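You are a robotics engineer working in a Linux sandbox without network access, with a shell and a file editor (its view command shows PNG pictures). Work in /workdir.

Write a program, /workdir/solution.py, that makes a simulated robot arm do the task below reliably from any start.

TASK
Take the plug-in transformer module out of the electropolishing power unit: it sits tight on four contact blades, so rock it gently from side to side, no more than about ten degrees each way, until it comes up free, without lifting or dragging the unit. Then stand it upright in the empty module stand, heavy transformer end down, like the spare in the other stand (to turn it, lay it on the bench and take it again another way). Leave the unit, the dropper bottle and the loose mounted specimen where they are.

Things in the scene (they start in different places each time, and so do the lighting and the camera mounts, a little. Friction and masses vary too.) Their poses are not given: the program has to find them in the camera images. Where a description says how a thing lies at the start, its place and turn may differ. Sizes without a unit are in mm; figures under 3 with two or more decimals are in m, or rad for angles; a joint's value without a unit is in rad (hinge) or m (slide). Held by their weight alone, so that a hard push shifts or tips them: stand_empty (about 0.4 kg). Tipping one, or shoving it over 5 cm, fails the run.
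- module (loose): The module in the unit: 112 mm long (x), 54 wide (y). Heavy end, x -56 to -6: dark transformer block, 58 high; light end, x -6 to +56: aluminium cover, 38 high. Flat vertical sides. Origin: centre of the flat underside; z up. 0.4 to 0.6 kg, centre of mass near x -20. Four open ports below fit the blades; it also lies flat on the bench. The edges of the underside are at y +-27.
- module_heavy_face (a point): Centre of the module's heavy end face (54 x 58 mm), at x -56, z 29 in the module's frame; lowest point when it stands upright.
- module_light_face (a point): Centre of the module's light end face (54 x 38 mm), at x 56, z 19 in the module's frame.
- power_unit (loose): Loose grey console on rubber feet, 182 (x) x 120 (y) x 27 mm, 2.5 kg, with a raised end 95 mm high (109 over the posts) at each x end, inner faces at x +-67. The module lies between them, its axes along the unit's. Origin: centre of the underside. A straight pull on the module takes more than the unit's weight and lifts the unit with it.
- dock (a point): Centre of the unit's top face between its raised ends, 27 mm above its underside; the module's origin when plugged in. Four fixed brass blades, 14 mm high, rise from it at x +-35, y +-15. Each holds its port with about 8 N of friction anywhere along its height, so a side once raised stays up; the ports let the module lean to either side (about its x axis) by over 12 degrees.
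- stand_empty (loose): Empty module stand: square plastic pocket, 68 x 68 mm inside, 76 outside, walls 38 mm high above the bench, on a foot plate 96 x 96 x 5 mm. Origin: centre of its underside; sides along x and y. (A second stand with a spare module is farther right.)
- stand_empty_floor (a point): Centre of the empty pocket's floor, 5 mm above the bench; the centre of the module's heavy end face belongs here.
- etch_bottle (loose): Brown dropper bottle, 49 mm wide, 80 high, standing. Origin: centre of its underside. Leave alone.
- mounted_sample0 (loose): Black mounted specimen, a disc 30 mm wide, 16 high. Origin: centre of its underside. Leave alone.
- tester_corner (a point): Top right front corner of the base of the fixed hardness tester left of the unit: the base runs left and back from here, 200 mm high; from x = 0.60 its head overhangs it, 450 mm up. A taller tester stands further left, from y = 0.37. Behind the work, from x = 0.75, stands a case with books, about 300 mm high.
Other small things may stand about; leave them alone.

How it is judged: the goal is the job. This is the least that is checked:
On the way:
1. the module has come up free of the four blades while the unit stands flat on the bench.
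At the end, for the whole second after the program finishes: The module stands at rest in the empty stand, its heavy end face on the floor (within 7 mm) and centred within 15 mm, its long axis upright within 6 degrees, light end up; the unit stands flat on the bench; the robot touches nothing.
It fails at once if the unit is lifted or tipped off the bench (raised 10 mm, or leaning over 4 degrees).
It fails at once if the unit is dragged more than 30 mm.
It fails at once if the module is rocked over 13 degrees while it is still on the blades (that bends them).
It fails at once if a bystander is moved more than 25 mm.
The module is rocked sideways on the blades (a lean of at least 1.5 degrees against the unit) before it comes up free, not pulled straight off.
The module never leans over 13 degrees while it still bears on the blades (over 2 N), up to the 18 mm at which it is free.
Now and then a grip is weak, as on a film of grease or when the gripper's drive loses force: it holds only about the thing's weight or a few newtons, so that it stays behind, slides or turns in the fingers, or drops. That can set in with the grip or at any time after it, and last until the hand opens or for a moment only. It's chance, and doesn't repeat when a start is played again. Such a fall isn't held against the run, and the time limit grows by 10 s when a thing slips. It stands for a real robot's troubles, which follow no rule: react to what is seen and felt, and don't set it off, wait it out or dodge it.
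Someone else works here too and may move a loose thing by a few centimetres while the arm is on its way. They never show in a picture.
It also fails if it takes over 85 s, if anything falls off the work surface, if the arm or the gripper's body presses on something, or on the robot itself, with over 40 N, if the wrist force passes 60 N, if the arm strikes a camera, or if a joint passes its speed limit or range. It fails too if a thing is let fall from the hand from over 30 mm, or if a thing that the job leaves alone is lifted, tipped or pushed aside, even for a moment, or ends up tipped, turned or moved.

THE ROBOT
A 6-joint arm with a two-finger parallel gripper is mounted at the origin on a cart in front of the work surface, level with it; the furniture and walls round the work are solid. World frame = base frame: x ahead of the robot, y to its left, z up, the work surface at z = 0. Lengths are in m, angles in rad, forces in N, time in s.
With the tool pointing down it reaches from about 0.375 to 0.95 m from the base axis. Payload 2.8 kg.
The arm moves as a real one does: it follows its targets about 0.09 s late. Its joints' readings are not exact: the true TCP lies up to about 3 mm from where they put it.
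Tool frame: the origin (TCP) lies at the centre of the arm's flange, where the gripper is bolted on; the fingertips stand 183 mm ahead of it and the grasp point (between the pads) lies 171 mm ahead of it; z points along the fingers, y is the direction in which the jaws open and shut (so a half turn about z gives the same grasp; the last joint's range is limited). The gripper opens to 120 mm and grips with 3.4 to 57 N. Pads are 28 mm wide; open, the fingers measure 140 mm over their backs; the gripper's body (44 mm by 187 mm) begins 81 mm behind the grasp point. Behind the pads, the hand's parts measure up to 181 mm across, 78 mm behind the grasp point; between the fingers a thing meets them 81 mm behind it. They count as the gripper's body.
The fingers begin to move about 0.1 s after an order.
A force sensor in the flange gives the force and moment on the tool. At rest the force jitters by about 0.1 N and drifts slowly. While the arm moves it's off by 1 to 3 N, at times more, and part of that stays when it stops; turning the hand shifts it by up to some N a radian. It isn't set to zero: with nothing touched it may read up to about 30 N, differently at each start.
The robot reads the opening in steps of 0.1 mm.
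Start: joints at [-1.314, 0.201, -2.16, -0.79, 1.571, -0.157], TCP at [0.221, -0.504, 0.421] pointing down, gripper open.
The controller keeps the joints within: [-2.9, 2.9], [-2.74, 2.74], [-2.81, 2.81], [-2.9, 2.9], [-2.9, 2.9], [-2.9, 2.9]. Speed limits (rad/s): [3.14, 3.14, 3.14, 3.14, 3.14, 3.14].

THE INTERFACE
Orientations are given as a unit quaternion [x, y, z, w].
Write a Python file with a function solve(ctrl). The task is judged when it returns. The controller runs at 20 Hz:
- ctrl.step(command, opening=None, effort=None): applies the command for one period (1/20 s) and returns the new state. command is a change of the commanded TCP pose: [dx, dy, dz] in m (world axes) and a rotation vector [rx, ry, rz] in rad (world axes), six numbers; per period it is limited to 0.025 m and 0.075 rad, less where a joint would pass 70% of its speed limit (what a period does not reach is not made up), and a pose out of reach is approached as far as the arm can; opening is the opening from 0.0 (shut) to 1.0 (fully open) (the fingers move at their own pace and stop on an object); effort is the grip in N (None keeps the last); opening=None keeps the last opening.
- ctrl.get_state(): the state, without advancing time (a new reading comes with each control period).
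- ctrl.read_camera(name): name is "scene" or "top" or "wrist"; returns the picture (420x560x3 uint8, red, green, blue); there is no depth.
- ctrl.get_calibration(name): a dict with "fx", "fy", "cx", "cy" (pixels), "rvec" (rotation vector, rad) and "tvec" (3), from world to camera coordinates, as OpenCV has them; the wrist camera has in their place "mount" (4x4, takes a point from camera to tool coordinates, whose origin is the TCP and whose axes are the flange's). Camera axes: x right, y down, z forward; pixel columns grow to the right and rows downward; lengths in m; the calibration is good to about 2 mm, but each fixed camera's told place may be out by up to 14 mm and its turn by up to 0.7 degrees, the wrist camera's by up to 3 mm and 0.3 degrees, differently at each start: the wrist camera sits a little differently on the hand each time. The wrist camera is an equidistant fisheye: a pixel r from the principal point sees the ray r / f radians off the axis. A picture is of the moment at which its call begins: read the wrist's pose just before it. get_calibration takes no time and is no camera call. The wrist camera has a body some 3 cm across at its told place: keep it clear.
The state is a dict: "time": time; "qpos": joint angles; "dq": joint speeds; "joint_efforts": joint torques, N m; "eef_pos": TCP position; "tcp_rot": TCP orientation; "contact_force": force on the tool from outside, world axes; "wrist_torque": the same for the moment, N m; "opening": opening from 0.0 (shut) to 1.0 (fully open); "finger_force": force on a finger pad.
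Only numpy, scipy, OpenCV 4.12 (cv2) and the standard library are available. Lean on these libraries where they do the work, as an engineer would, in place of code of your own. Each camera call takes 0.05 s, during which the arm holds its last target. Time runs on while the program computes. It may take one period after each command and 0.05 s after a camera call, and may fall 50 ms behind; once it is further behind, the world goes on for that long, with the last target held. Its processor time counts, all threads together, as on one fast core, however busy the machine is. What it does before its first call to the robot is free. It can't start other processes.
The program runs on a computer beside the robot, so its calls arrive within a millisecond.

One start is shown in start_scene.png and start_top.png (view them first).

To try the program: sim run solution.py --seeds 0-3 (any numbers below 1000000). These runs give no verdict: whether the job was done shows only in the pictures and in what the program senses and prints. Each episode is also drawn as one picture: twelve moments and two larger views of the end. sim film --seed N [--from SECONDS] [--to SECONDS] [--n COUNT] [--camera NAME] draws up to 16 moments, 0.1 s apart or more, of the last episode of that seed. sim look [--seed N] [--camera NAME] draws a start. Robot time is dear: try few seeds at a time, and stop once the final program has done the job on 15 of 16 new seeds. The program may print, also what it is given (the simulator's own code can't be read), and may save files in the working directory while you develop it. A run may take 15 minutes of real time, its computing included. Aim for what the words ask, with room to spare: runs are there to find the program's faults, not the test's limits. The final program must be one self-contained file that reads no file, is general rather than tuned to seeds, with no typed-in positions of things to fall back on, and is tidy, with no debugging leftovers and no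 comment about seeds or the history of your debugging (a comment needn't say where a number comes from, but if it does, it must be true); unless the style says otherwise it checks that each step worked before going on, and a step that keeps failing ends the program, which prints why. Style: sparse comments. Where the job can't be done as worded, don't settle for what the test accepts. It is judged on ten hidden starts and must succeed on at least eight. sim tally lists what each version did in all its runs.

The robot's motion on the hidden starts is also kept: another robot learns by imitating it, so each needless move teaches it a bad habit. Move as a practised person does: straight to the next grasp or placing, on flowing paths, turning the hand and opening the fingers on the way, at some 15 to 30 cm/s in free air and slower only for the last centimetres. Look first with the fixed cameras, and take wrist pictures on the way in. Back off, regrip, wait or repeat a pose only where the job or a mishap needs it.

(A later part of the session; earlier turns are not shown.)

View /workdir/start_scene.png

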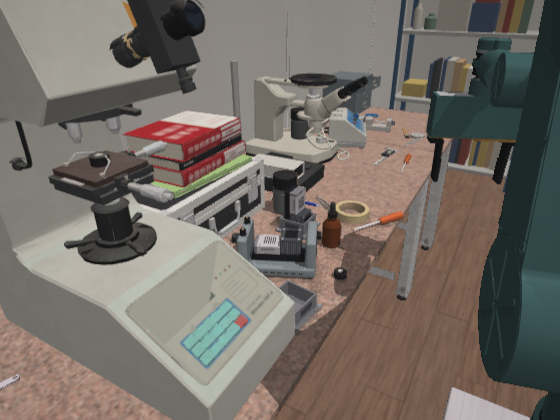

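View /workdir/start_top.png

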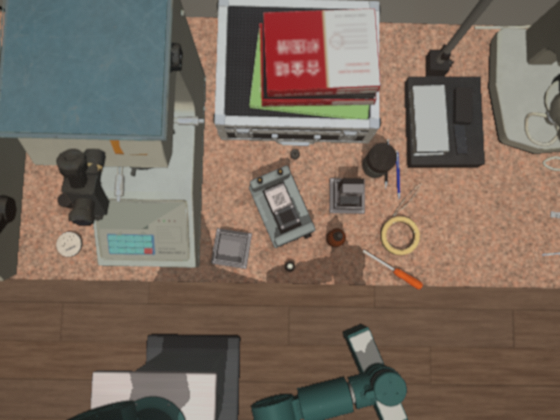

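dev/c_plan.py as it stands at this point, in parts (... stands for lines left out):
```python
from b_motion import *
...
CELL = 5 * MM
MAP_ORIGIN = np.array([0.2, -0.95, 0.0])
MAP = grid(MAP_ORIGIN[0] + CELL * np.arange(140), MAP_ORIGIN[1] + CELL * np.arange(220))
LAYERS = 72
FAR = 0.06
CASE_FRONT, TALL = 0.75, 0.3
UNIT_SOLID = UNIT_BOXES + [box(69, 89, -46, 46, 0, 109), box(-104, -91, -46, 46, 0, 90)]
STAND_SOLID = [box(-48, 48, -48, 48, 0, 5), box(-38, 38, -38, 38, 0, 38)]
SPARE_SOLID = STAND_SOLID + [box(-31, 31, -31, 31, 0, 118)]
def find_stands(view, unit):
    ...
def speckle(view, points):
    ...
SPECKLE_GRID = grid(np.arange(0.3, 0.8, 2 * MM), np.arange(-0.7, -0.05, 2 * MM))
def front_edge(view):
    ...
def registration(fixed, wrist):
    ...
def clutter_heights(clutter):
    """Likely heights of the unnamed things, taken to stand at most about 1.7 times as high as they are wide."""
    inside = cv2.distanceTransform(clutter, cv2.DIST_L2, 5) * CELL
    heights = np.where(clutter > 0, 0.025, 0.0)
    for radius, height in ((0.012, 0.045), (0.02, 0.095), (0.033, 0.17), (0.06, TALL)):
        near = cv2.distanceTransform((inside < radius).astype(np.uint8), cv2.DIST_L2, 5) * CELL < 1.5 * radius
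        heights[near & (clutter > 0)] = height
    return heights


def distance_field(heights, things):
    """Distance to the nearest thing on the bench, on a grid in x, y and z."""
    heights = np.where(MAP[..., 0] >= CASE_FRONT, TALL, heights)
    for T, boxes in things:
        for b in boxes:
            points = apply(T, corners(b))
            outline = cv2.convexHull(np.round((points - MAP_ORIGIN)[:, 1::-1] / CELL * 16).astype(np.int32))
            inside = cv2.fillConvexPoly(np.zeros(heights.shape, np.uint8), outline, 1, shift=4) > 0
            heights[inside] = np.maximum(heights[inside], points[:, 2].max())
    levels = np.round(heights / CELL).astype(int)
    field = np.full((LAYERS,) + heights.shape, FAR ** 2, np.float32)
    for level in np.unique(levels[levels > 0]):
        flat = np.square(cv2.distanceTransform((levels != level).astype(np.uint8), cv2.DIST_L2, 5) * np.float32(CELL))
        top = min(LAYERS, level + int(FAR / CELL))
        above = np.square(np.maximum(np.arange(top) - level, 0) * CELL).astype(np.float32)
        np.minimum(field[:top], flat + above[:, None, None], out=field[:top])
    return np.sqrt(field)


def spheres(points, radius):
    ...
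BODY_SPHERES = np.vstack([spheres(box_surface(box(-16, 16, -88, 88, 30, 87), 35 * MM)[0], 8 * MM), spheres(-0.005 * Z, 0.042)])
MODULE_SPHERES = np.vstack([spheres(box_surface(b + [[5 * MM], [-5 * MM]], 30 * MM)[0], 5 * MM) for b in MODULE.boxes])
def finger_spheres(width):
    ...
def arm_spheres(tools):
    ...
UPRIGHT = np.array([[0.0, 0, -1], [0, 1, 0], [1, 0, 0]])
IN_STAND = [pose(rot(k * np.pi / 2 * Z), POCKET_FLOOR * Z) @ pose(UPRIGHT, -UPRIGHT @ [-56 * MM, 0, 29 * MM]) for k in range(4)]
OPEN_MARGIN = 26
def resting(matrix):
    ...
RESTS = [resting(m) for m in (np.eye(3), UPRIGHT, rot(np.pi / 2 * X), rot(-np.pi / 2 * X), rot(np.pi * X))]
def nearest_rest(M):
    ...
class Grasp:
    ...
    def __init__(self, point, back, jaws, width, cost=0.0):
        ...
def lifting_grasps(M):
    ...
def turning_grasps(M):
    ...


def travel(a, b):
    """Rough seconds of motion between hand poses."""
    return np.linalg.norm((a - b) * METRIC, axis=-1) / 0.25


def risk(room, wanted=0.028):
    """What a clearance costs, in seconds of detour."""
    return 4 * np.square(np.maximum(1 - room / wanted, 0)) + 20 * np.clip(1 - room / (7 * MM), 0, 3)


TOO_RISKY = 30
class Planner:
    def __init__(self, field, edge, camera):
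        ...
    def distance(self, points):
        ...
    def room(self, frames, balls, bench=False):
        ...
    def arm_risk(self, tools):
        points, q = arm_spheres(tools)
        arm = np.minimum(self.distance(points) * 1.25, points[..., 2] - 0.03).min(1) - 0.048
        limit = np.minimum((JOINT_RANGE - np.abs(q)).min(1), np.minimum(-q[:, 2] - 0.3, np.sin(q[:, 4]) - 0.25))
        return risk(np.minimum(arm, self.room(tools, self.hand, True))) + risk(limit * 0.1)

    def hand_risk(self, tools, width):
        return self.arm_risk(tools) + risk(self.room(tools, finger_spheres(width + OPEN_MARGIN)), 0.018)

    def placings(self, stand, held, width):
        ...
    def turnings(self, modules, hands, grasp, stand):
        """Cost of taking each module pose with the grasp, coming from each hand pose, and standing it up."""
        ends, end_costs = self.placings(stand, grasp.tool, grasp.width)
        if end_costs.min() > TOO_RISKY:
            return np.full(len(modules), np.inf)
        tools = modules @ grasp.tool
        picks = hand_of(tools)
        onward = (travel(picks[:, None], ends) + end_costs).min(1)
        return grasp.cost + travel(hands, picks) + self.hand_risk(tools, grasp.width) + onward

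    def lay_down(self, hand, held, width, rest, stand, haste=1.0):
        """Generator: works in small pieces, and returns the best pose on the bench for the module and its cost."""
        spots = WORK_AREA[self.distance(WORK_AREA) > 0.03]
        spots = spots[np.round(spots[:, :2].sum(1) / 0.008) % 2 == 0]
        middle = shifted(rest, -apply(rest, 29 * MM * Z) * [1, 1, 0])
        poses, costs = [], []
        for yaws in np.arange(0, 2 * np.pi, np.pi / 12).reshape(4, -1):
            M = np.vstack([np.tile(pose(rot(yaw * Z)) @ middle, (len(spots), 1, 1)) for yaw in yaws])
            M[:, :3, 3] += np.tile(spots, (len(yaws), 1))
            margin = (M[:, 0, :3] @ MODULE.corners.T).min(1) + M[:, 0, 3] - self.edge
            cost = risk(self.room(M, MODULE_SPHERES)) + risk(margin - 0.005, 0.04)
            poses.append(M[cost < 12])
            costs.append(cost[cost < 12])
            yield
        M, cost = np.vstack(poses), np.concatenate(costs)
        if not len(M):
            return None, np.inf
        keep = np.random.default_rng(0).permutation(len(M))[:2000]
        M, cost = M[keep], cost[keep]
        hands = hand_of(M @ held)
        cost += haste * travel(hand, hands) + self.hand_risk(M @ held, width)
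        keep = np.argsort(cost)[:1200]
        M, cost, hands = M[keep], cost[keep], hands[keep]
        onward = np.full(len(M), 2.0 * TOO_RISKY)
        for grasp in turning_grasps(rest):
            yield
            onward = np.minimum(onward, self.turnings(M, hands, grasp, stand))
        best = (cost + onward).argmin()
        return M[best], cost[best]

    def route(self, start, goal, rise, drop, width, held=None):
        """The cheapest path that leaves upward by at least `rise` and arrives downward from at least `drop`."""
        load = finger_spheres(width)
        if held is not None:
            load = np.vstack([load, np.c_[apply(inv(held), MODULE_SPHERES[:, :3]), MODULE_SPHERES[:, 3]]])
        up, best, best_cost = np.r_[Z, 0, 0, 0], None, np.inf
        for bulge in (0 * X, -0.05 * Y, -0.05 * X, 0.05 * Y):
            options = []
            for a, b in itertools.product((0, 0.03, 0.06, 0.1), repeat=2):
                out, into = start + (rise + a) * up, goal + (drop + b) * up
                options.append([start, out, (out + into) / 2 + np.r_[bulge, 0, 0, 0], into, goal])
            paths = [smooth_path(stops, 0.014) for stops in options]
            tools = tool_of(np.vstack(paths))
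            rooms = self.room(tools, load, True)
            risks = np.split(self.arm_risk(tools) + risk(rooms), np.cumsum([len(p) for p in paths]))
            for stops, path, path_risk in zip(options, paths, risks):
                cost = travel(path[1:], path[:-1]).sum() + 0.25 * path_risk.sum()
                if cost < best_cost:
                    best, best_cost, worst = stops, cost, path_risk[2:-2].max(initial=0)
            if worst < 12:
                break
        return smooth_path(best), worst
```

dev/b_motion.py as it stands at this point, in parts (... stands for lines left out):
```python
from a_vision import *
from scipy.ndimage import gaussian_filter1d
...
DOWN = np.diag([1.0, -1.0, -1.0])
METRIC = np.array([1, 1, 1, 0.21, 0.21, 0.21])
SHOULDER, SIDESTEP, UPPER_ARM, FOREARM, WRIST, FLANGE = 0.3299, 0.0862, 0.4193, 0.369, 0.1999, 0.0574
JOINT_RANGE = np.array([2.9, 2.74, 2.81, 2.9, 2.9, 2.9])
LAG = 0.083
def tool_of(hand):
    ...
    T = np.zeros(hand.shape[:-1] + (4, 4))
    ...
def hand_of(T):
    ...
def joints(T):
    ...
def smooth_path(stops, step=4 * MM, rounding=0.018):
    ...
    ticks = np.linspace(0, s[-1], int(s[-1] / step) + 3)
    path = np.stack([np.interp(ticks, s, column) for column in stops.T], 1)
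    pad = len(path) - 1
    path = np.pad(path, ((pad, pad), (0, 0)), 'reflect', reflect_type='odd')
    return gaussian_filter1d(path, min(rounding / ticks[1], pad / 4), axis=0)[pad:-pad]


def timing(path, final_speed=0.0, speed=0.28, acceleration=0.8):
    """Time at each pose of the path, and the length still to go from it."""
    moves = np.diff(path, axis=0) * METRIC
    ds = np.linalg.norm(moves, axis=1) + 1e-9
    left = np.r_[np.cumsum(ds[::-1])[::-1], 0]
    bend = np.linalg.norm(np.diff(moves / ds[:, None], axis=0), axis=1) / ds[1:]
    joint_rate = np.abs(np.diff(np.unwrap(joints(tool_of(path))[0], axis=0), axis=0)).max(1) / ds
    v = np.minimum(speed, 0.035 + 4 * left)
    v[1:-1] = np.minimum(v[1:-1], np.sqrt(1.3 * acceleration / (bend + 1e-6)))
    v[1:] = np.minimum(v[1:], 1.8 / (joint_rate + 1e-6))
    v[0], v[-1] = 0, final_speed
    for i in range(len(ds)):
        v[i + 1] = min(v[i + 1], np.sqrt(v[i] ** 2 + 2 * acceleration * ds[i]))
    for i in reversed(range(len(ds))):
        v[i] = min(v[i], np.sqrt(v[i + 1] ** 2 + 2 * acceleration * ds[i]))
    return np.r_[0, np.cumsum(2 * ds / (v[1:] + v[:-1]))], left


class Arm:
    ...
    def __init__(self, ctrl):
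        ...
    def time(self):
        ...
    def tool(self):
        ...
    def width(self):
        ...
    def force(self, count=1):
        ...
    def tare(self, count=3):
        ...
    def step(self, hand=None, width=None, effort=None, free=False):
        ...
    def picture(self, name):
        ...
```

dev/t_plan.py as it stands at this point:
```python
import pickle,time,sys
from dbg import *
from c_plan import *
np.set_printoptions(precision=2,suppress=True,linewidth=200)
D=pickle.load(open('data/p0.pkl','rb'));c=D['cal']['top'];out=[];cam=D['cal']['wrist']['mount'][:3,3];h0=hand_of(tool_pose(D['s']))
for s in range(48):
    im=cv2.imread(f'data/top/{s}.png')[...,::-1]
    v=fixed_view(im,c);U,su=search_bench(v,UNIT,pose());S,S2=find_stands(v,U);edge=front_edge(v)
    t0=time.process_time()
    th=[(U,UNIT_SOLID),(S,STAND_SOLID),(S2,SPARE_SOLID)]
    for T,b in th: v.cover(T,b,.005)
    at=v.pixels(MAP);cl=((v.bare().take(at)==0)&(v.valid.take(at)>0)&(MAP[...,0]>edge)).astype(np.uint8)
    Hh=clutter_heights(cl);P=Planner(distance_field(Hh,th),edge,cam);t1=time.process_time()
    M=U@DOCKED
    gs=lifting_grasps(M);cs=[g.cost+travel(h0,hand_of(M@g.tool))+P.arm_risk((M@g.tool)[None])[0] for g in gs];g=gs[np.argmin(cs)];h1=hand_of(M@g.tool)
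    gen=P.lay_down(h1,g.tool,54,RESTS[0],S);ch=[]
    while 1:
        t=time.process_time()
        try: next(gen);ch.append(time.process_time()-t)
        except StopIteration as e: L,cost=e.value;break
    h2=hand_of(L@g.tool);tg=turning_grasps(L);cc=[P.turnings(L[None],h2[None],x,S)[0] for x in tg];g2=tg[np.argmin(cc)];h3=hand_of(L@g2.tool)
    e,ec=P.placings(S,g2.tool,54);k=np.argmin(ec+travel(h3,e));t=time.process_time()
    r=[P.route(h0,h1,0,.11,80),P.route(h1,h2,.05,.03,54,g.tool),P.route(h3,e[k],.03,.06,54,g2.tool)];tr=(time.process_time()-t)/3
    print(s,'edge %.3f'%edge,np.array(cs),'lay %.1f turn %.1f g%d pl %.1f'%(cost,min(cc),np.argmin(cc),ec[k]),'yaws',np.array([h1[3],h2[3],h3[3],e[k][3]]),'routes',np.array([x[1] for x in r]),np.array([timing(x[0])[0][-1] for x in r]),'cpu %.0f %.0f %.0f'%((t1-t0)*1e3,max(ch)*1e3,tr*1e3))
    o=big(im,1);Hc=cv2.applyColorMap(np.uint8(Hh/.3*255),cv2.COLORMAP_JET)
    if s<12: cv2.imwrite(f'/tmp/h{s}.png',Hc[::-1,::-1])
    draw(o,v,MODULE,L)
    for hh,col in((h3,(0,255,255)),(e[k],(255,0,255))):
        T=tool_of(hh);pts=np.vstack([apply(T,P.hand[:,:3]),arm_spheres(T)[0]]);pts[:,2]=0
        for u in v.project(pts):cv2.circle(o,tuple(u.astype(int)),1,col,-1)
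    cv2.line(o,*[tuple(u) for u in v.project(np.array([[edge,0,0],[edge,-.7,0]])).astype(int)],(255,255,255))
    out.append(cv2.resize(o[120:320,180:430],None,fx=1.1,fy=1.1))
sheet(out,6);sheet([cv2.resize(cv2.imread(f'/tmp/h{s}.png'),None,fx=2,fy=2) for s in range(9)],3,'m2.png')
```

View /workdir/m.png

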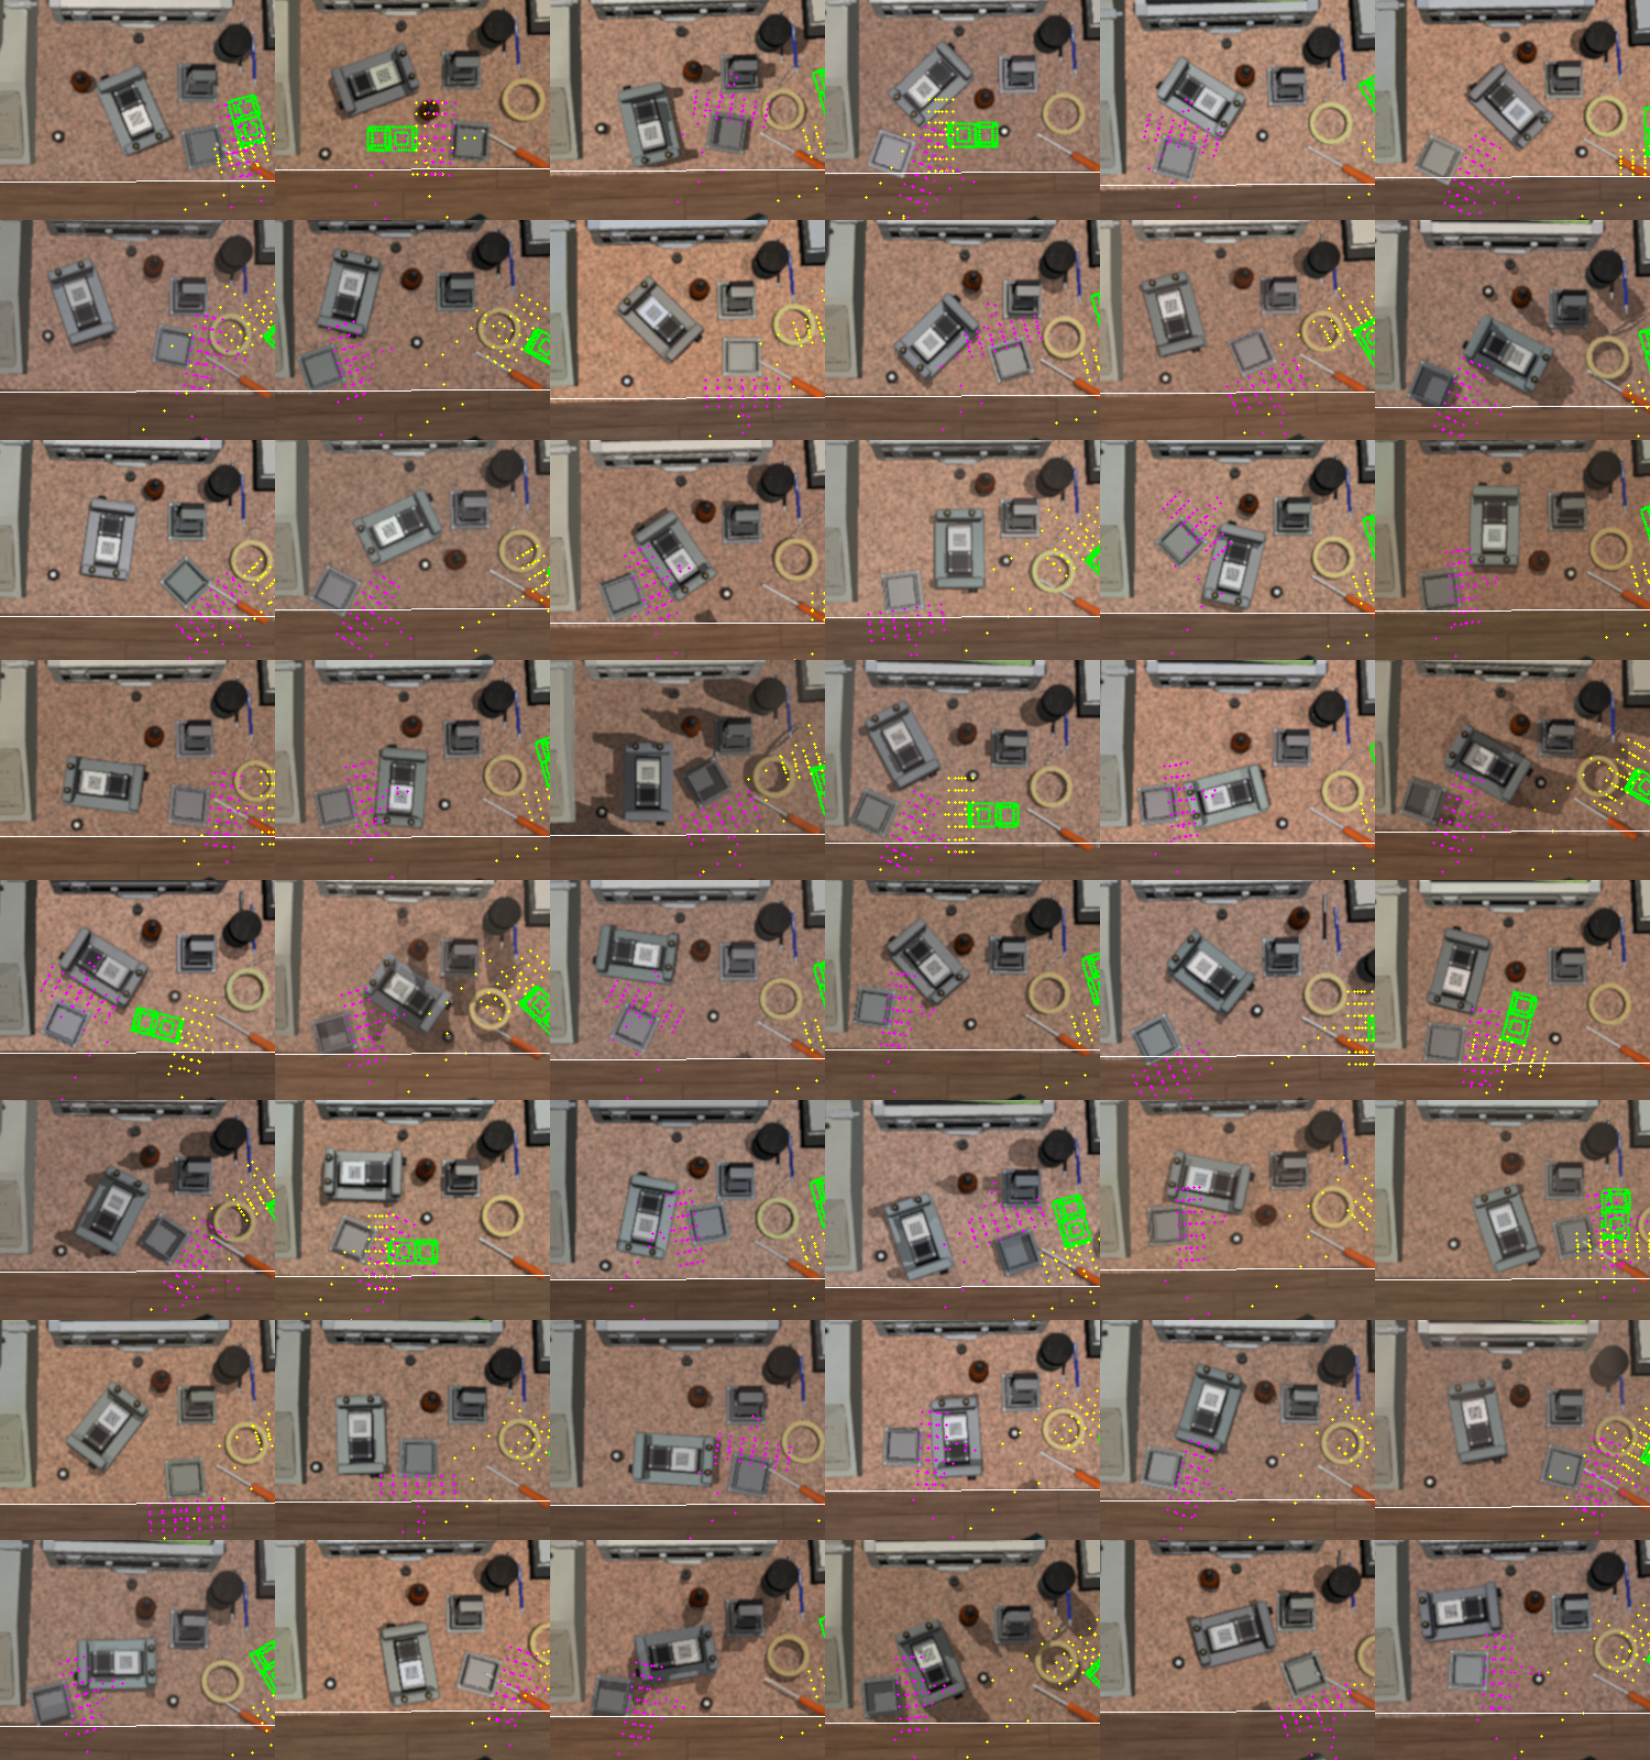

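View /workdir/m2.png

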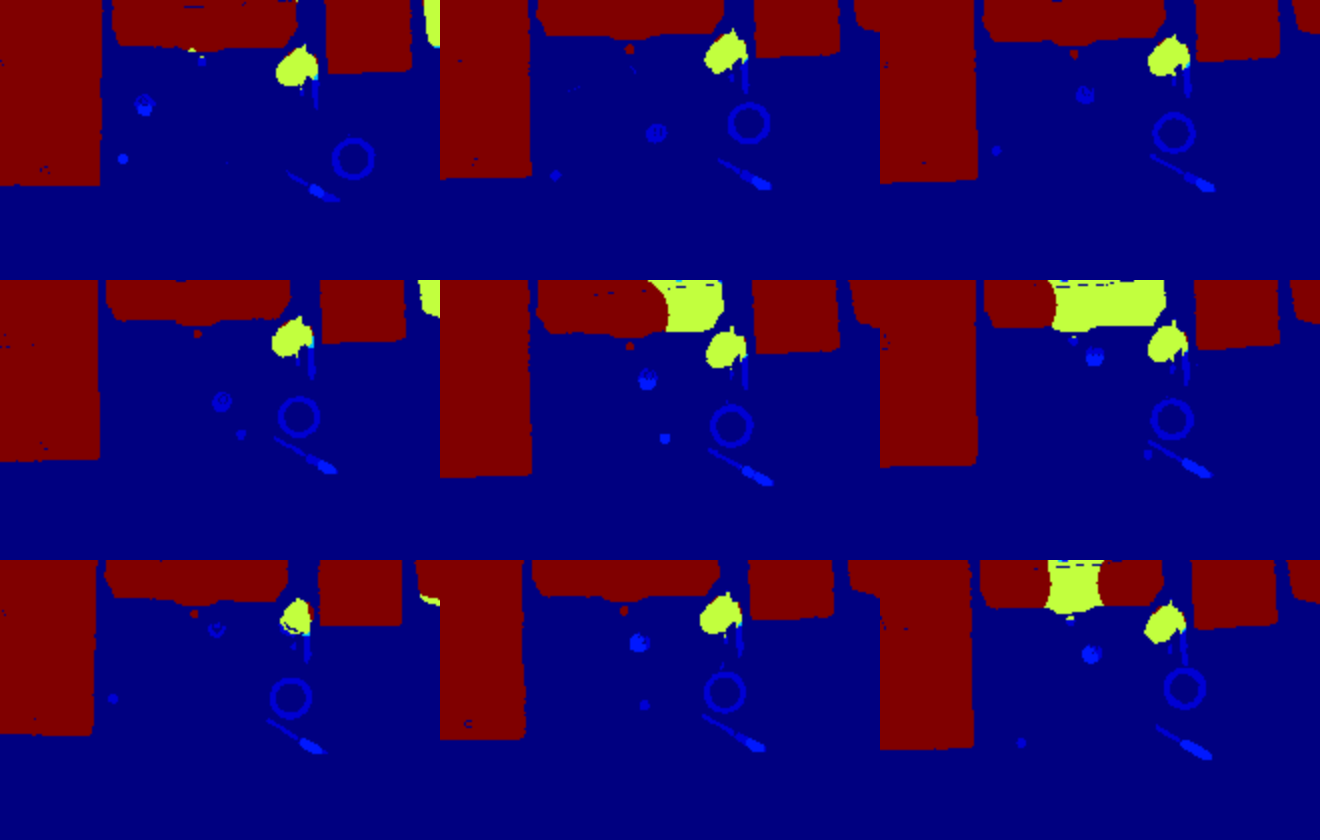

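```bash
cd /workdir; python3 - <<'E'
s=open('dev/c_plan.py').read()
a=s.index("    inside = cv2.distanceTransform(clutter");b=s.index("def distance_field")
s=s[:a]+'''    clutter = cv2.morphologyEx(clutter, cv2.MORPH_CLOSE, np.ones((3, 3)))
    inside = cv2.distanceTransform(clutter, cv2.DIST_L2, 5) * CELL
    heights = np.where(clutter > 0, 0.025, 0.0)
    for radius, height in ((0.012, 0.04), (0.019, 0.09), (0.033, 0.17), (0.06, TALL)):
        core = inside >= radius
        near = cv2.distanceTransform((~core).astype(np.uint8), cv2.DIST_L2, 5) * CELL < 1.5 * radius
        blobs = cv2.connectedComponents(clutter * near)[1]
        heights[np.isin(blobs, blobs[core])] = height
    return heights


def footprint(points):
    """Mask of the map cells within the outline of the points."""
    outline = cv2.convexHull(np.round((points - MAP_ORIGIN)[:, 1::-1] / CELL * 16).astype(np.int32))
    return cv2.fillConvexPoly(np.zeros(MAP.shape[:2], np.uint8), outline, 1, shift=4) > 0


'''+s[b:]
s=s.replace('''            outline = cv2.convexHull(np.round((points - MAP_ORIGIN)[:, 1::-1] / CELL * 16).astype(np.int32))
            inside = cv2.fillConvexPoly(np.zeros(heights.shape, np.uint8), outline, 1, shift=4) > 0
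''','''            inside = footprint(points)
''')
s=s.replace("cost = risk(self.room(M, MODULE_SPHERES)) + risk(margin - 0.005, 0.04)","cost = risk(self.room(M, MODULE_SPHERES), 0.022) + risk(margin - 0.005, 0.03)")
s=s.replace("risk(self.room(tools, finger_spheres(width + OPEN_MARGIN)), 0.018)","risk(self.room(tools, finger_spheres(width + OPEN_MARGIN)), 0.016)")
s=s.replace("onward = (travel(picks[:, None], ends) + end_costs).min(1)","onward = (carry(picks[:, None], ends) + end_costs).min(1)")
s=s.replace("cost += haste * travel(hand, hands)","cost += haste * carry(hand, hands)")
s=s.replace('''def risk(room''','''def carry(a, b):
    """Like travel, with extra weight on the distance, since the module could drop."""
    return travel(a, b) + 4 * np.linalg.norm((a - b)[..., :3], axis=-1)


def risk(room''').replace("wanted=0.028","wanted=0.026")
s=s.replace("self.distance(points) * 1.25, points[..., 2] - 0.03)","self.distance(points) * 1.3, points[..., 2] + np.clip(self.edge - 0.05 - points[..., 0], 0, 0.03))")
s=s.replace("best, best_cost, worst = stops, cost, path_risk[2:-2].max(initial=0)","best, best_cost = stops, cost\n                    worst = path_risk[int(rise / 0.014) + 1:-int(drop / 0.014) - 1].max(initial=0)").replace("worst < 12","worst < 4").replace("return smooth_path(best), worst","return smooth_path(best)")
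open('dev/c_plan.py','w').write(s)
s=open('dev/b_motion.py').read()
s=s.replace("def timing(path, final_speed=0.0, speed=0.28, acceleration=0.8):","def timing(path, slow=0.0, final_speed=0.0, speed=0.28, acceleration=0.8):")
s=s.replace("v = np.minimum(speed, 0.035 + 4 * left)","v = np.minimum(np.where(left < slow, 0.06, speed), 0.035 + 4 * left)")
open('dev/b_motion.py','w').write(s)
s=open('dev/t_plan.py').read()
s=s.replace(",'routes',np.array([x[1] for x in r]),np.array([timing(x[0])[0][-1] for x in r])",",np.array([timing(x)[0][-1] for x in r]),L[:2,3]").replace("if s<12: cv2.imwrite(f'/tmp/h{s}.png',Hc[::-1,::-1])","cv2.imwrite(f'/tmp/h{s}.png',Hc[::-1,::-1][15:110,40:180])").replace("for s in range(9)],3,","for s in range(48)],6,").replace("Hh/.3*255","np.minimum(Hh/.17,1)*255")
open('dev/t_plan.py','w').write(s)
E
OPENBLAS_NUM_THREADS=1 python3 dev/t_plan.py | cut -d' ' -f1,4- 
```

View /workdir/m.png

View /workdir/m2.png

```text
0 [2.59 4.03] lay 2.6 turn 3.9 g0 pl 0.5 yaws [ 0.46  0.26  0.26 -1.39] [2.87 2.63 3.  ] [ 0.53 -0.62] cpu 34 10 13
1 [3.73 3.91] lay 3.0 turn 4.1 g2 pl 0.5 yaws [2.01 0.79 0.79 1.49] [3.94 2.58 3.01] [ 0.5  -0.33] cpu 24 10 8
2 [2.49 4.21] lay 3.9 turn 4.5 g2 pl 0.5 yaws [0.2  0.52 0.52 1.39] [2.79 3.29 2.89] [ 0.61 -0.7 ] cpu 18 10 8
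3 [ 2.38 15.01] lay 2.2 turn 4.6 g0 pl 1.2 yaws [-0.85 -1.57 -1.57 -1.91] [2.68 2.48 2.63] [ 0.47 -0.38] cpu 21 10 7
4 [3.08 3.99] lay 3.1 turn 6.7 g2 pl 0.8 yaws [ 1.05  1.57  1.57 -0.26] [3.33 2.42 3.55] [ 0.43 -0.4 ] cpu 18 10 8
5 [2.81 3.88] lay 3.6 turn 6.4 g0 pl 0.5 yaws [ 0.85 -0.26 -0.26 -2.01] [3.08 3.09 4.32] [ 0.5 -0.7] cpu 19 10 15
6 [2.84 4.25] lay 4.3 turn 4.2 g0 pl 0.5 yaws [-2.82 -2.88 -2.88 -3.34] [3.11 3.47 2.79] [ 0.53 -0.7 ] cpu 18 10 8
7 [29.37  5.75] lay 2.7 turn 5.9 g3 pl 0.8 yaws [-0.2  -1.83 -1.83  0.26] [2.96 2.9  3.19] [ 0.49 -0.3 ] cpu 21 10 11
8 [2.44 4.25] lay 4.0 turn 3.9 g0 pl 0.5 yaws [-2.42 -1.57 -1.57 -1.57] [2.73 3.11 2.66] [ 0.49 -0.71] cpu 15 7 6
9 [ 2.12 40.59] lay 3.9 turn 4.5 g4 pl 0.5 yaws [-0.85  0.26  0.26  0.26] [2.43 3.38 2.75] [ 0.6  -0.71] cpu 17 7 9
10 [2.84 4.2 ] lay 4.3 turn 4.3 g0 pl 0.5 yaws [-2.88 -2.62 -2.62 -2.76] [3.11 3.46 2.81] [ 0.53 -0.68] cpu 15 7 6
11 [2.85 3.59] lay 3.7 turn 6.9 g2 pl 0.6 yaws [ 1.13  0.    0.   -1.97] [3.12 3.09 4.47] [ 0.49 -0.7 ] cpu 18 9 6
12 [2.47 4.61] lay 4.5 turn 4.6 g0 pl 0.5 yaws [-0.12 -1.05 -1.05 -2.36] [2.76 3.6  3.06] [ 0.49 -0.75] cpu 15 7 5
13 [2.26 5.1 ] lay 4.7 turn 4.2 g0 pl 0.5 yaws [-1.19 -1.57 -1.57 -2.15] [2.56 2.21 2.66] [ 0.46 -0.43] cpu 16 7 9
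14 [2.65 3.96] lay 4.0 turn 6.4 g2 pl 0.5 yaws [ 0.6  -0.26 -0.26 -1.17] [2.94 3.24 4.09] [ 0.49 -0.73] cpu 14 9 6
15 [2.7  3.76] lay 3.5 turn 6.0 g2 pl 0.5 yaws [-3.14 -2.62 -2.62 -3.  ] [2.98 2.98 3.77] [ 0.49 -0.7 ] cpu 16 7 6
16 [2.14 4.53] lay 3.3 turn 6.2 g4 pl 0.5 yaws [-0.26  0.    0.   -0.79] [2.45 2.65 3.95] [ 0.59 -0.7 ] cpu 14 7 12
17 [2.57 4.45] lay 3.5 turn 7.0 g4 pl 0.5 yaws [ 0.    0.26  0.26 -1.45] [2.86 3.12 4.38] [ 0.62 -0.7 ] cpu 16 7 6
18 [2.1  4.58] lay 4.3 turn 4.3 g0 pl 0.5 yaws [-1.75 -1.31 -1.31 -1.71] [2.41 3.05 2.79] [ 0.48 -0.75] cpu 18 9 8
19 [2.24 4.25] lay 3.5 turn 6.3 g2 pl 0.5 yaws [-0.08 -0.52 -0.52 -1.37] [2.54 2.7  3.94] [ 0.5 -0.7] cpu 20 10 9
20 [2.75 3.82] lay 4.0 turn 4.3 g0 pl 0.5 yaws [-3.14 -2.62 -2.62 -2.76] [3.03 2.93 2.8 ] [ 0.51 -0.69] cpu 15 10 9
21 [5.9  7.43] lay 2.3 turn 4.0 g0 pl 0.5 yaws [-2.7  -2.09 -2.09 -2.03] [3.06 2.47 2.77] [ 0.47 -0.38] cpu 20 10 8
22 [1.87 4.8 ] lay 3.8 turn 7.0 g4 pl 0.5 yaws [-1.31  0.    0.   -1.43] [2.18 2.99 4.21] [ 0.5  -0.73] cpu 20 7 10
23 [2.27 4.41] lay 3.6 turn 6.5 g0 pl 0.9 yaws [-2.09 -2.09 -2.09 -1.89] [2.58 2.84 3.91] [ 0.51 -0.69] cpu 20 7 5
24 [3.09 4.07] lay 2.4 turn 5.8 g2 pl 1.5 yaws [ 0.99  1.31  1.31 -0.46] [3.35 2.34 3.72] [ 0.48 -0.4 ] cpu 15 7 13
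25 [2.19 4.22] lay 3.0 turn 6.2 g2 pl 0.6 yaws [-2.23 -2.36 -2.36 -2.88] [2.5  2.74 3.81] [ 0.53 -0.67] cpu 16 7 5
26 [35.01 35.69] lay 2.3 turn 4.8 g4 pl 0.5 yaws [ 1.39  0.26  0.26 -0.44] [3.67 2.66 2.77] [ 0.5  -0.34] cpu 15 7 10
27 [2.99 4.21] lay 2.1 turn 5.9 g4 pl 0.5 yaws [ 0.73  0.52  0.52 -1.71] [3.25 2.3  4.1 ] [ 0.52 -0.44] cpu 16 7 7
28 [2.42 4.37] lay 4.9 turn 5.9 g0 pl 0.7 yaws [-2.28 -1.57 -1.57 -2.7 ] [2.72 2.53 3.25] [ 0.45 -0.46] cpu 14 7 6
29 [34.15 65.27] lay 1.8 turn 5.1 g8 pl 0.5 yaws [-0.26 -0.26 -0.26 -1.69] [2.87 2.2  3.  ] [ 0.49 -0.37] cpu 16 7 9
30 [51.97  3.68] lay 4.0 turn 5.5 g1 pl 0.5 yaws [-0.46  0.26  0.26  0.97] [2.49 3.23 2.92] [ 0.53 -0.72] cpu 15 7 6
31 [4.27 6.7 ] lay 2.2 turn 3.5 g0 pl 0.5 yaws [-1.63 -1.57 -1.57 -1.97] [2.8  2.23 2.44] [ 0.46 -0.35] cpu 14 7 5
32 [2.34 6.51] lay 3.8 turn 5.0 g4 pl 0.5 yaws [-0.26  0.52  0.52  1.75] [2.65 3.31 3.58] [ 0.59 -0.69] cpu 15 6 5
33 [2.49 3.91] lay 4.8 turn 3.6 g2 pl 0.5 yaws [-2.8   0.26  0.26  0.32] [2.78 4.32 2.52] [ 0.53 -0.61] cpu 15 7 5
34 [2.39 4.71] lay 3.9 turn 7.6 g8 pl 1.3 yaws [-1.83 -2.09 -2.09 -1.51] [2.69 3.12 3.74] [ 0.51 -0.7 ] cpu 17 7 6
35 [2.4  3.82] lay 6.1 turn 4.3 g4 pl 0.5 yaws [-2.8   0.52  0.52  0.2 ] [2.7  4.36 2.62] [ 0.56 -0.59] cpu 14 7 6
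36 [78.45  3.71] lay 4.2 turn 4.5 g3 pl 0.5 yaws [-0.6  -1.83 -1.83 -1.51] [2.52 2.58 2.39] [ 0.45 -0.35] cpu 16 7 5
37 [2.79 3.94] lay 4.2 turn 4.6 g4 pl 0.5 yaws [-3.08  0.    0.    0.  ] [3.06 4.04 2.59] [ 0.49 -0.47] cpu 14 7 6
38 [3.15 3.47] lay 4.3 turn 4.5 g4 pl 0.5 yaws [ 1.57  0.26  0.26 -0.18] [3.4  3.37 2.76] [ 0.48 -0.75] cpu 15 7 6
39 [2.62 3.73] lay 3.7 turn 7.0 g8 pl 0.5 yaws [-3.08 -2.36 -2.36 -1.63] [2.9  2.84 3.7 ] [ 0.52 -0.73] cpu 16 7 6
40 [5.11 3.9 ] lay 3.9 turn 6.4 g3 pl 0.6 yaws [-0.26 -1.57 -1.57  1.25] [2.7  2.68 3.87] [ 0.45 -0.36] cpu 15 10 6
41 [2.72 4.  ] lay 4.1 turn 4.1 g0 pl 0.5 yaws [-2.94 -2.88 -2.88 -3.4 ] [3.   3.34 2.76] [ 0.49 -0.71] cpu 13 7 5
42 [3.22 3.59] lay 3.8 turn 6.7 g2 pl 0.6 yaws [ 1.57  0.26  0.26 -1.31] [3.46 3.4  4.29] [ 0.53 -0.67] cpu 16 7 11
43 [2.4  4.06] lay 2.4 turn 6.0 g0 pl 0.5 yaws [ 0.26  0.52  0.52 -1.89] [2.7  2.18 4.01] [ 0.54 -0.21] cpu 14 7 5
44 [3.36 3.58] lay 3.7 turn 6.2 g2 pl 0.6 yaws [ 1.77  1.31  1.31 -1.75] [3.6  2.28 4.58] [ 0.46 -0.48] cpu 16 7 5
45 [2.45 3.98] lay 3.9 turn 6.9 g2 pl 0.9 yaws [-2.7  -2.36 -2.36 -1.49] [2.74 2.89 4.02] [ 0.49 -0.71] cpu 14 7 5
46 [2.18 5.01] lay 4.2 turn 3.7 g0 pl 0.5 yaws [-1.25 -1.83 -1.83 -2.8 ] [2.49 2.24 2.8 ] [ 0.48 -0.4 ] cpu 14 7 5
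47 [19.84 22.37] lay 2.2 turn 4.9 g2 pl 0.6 yaws [-1.49 -0.26 -0.26 -1.63] [2.82 2.57 2.99] [ 0.53 -0.35] cpu 14 6 9
```

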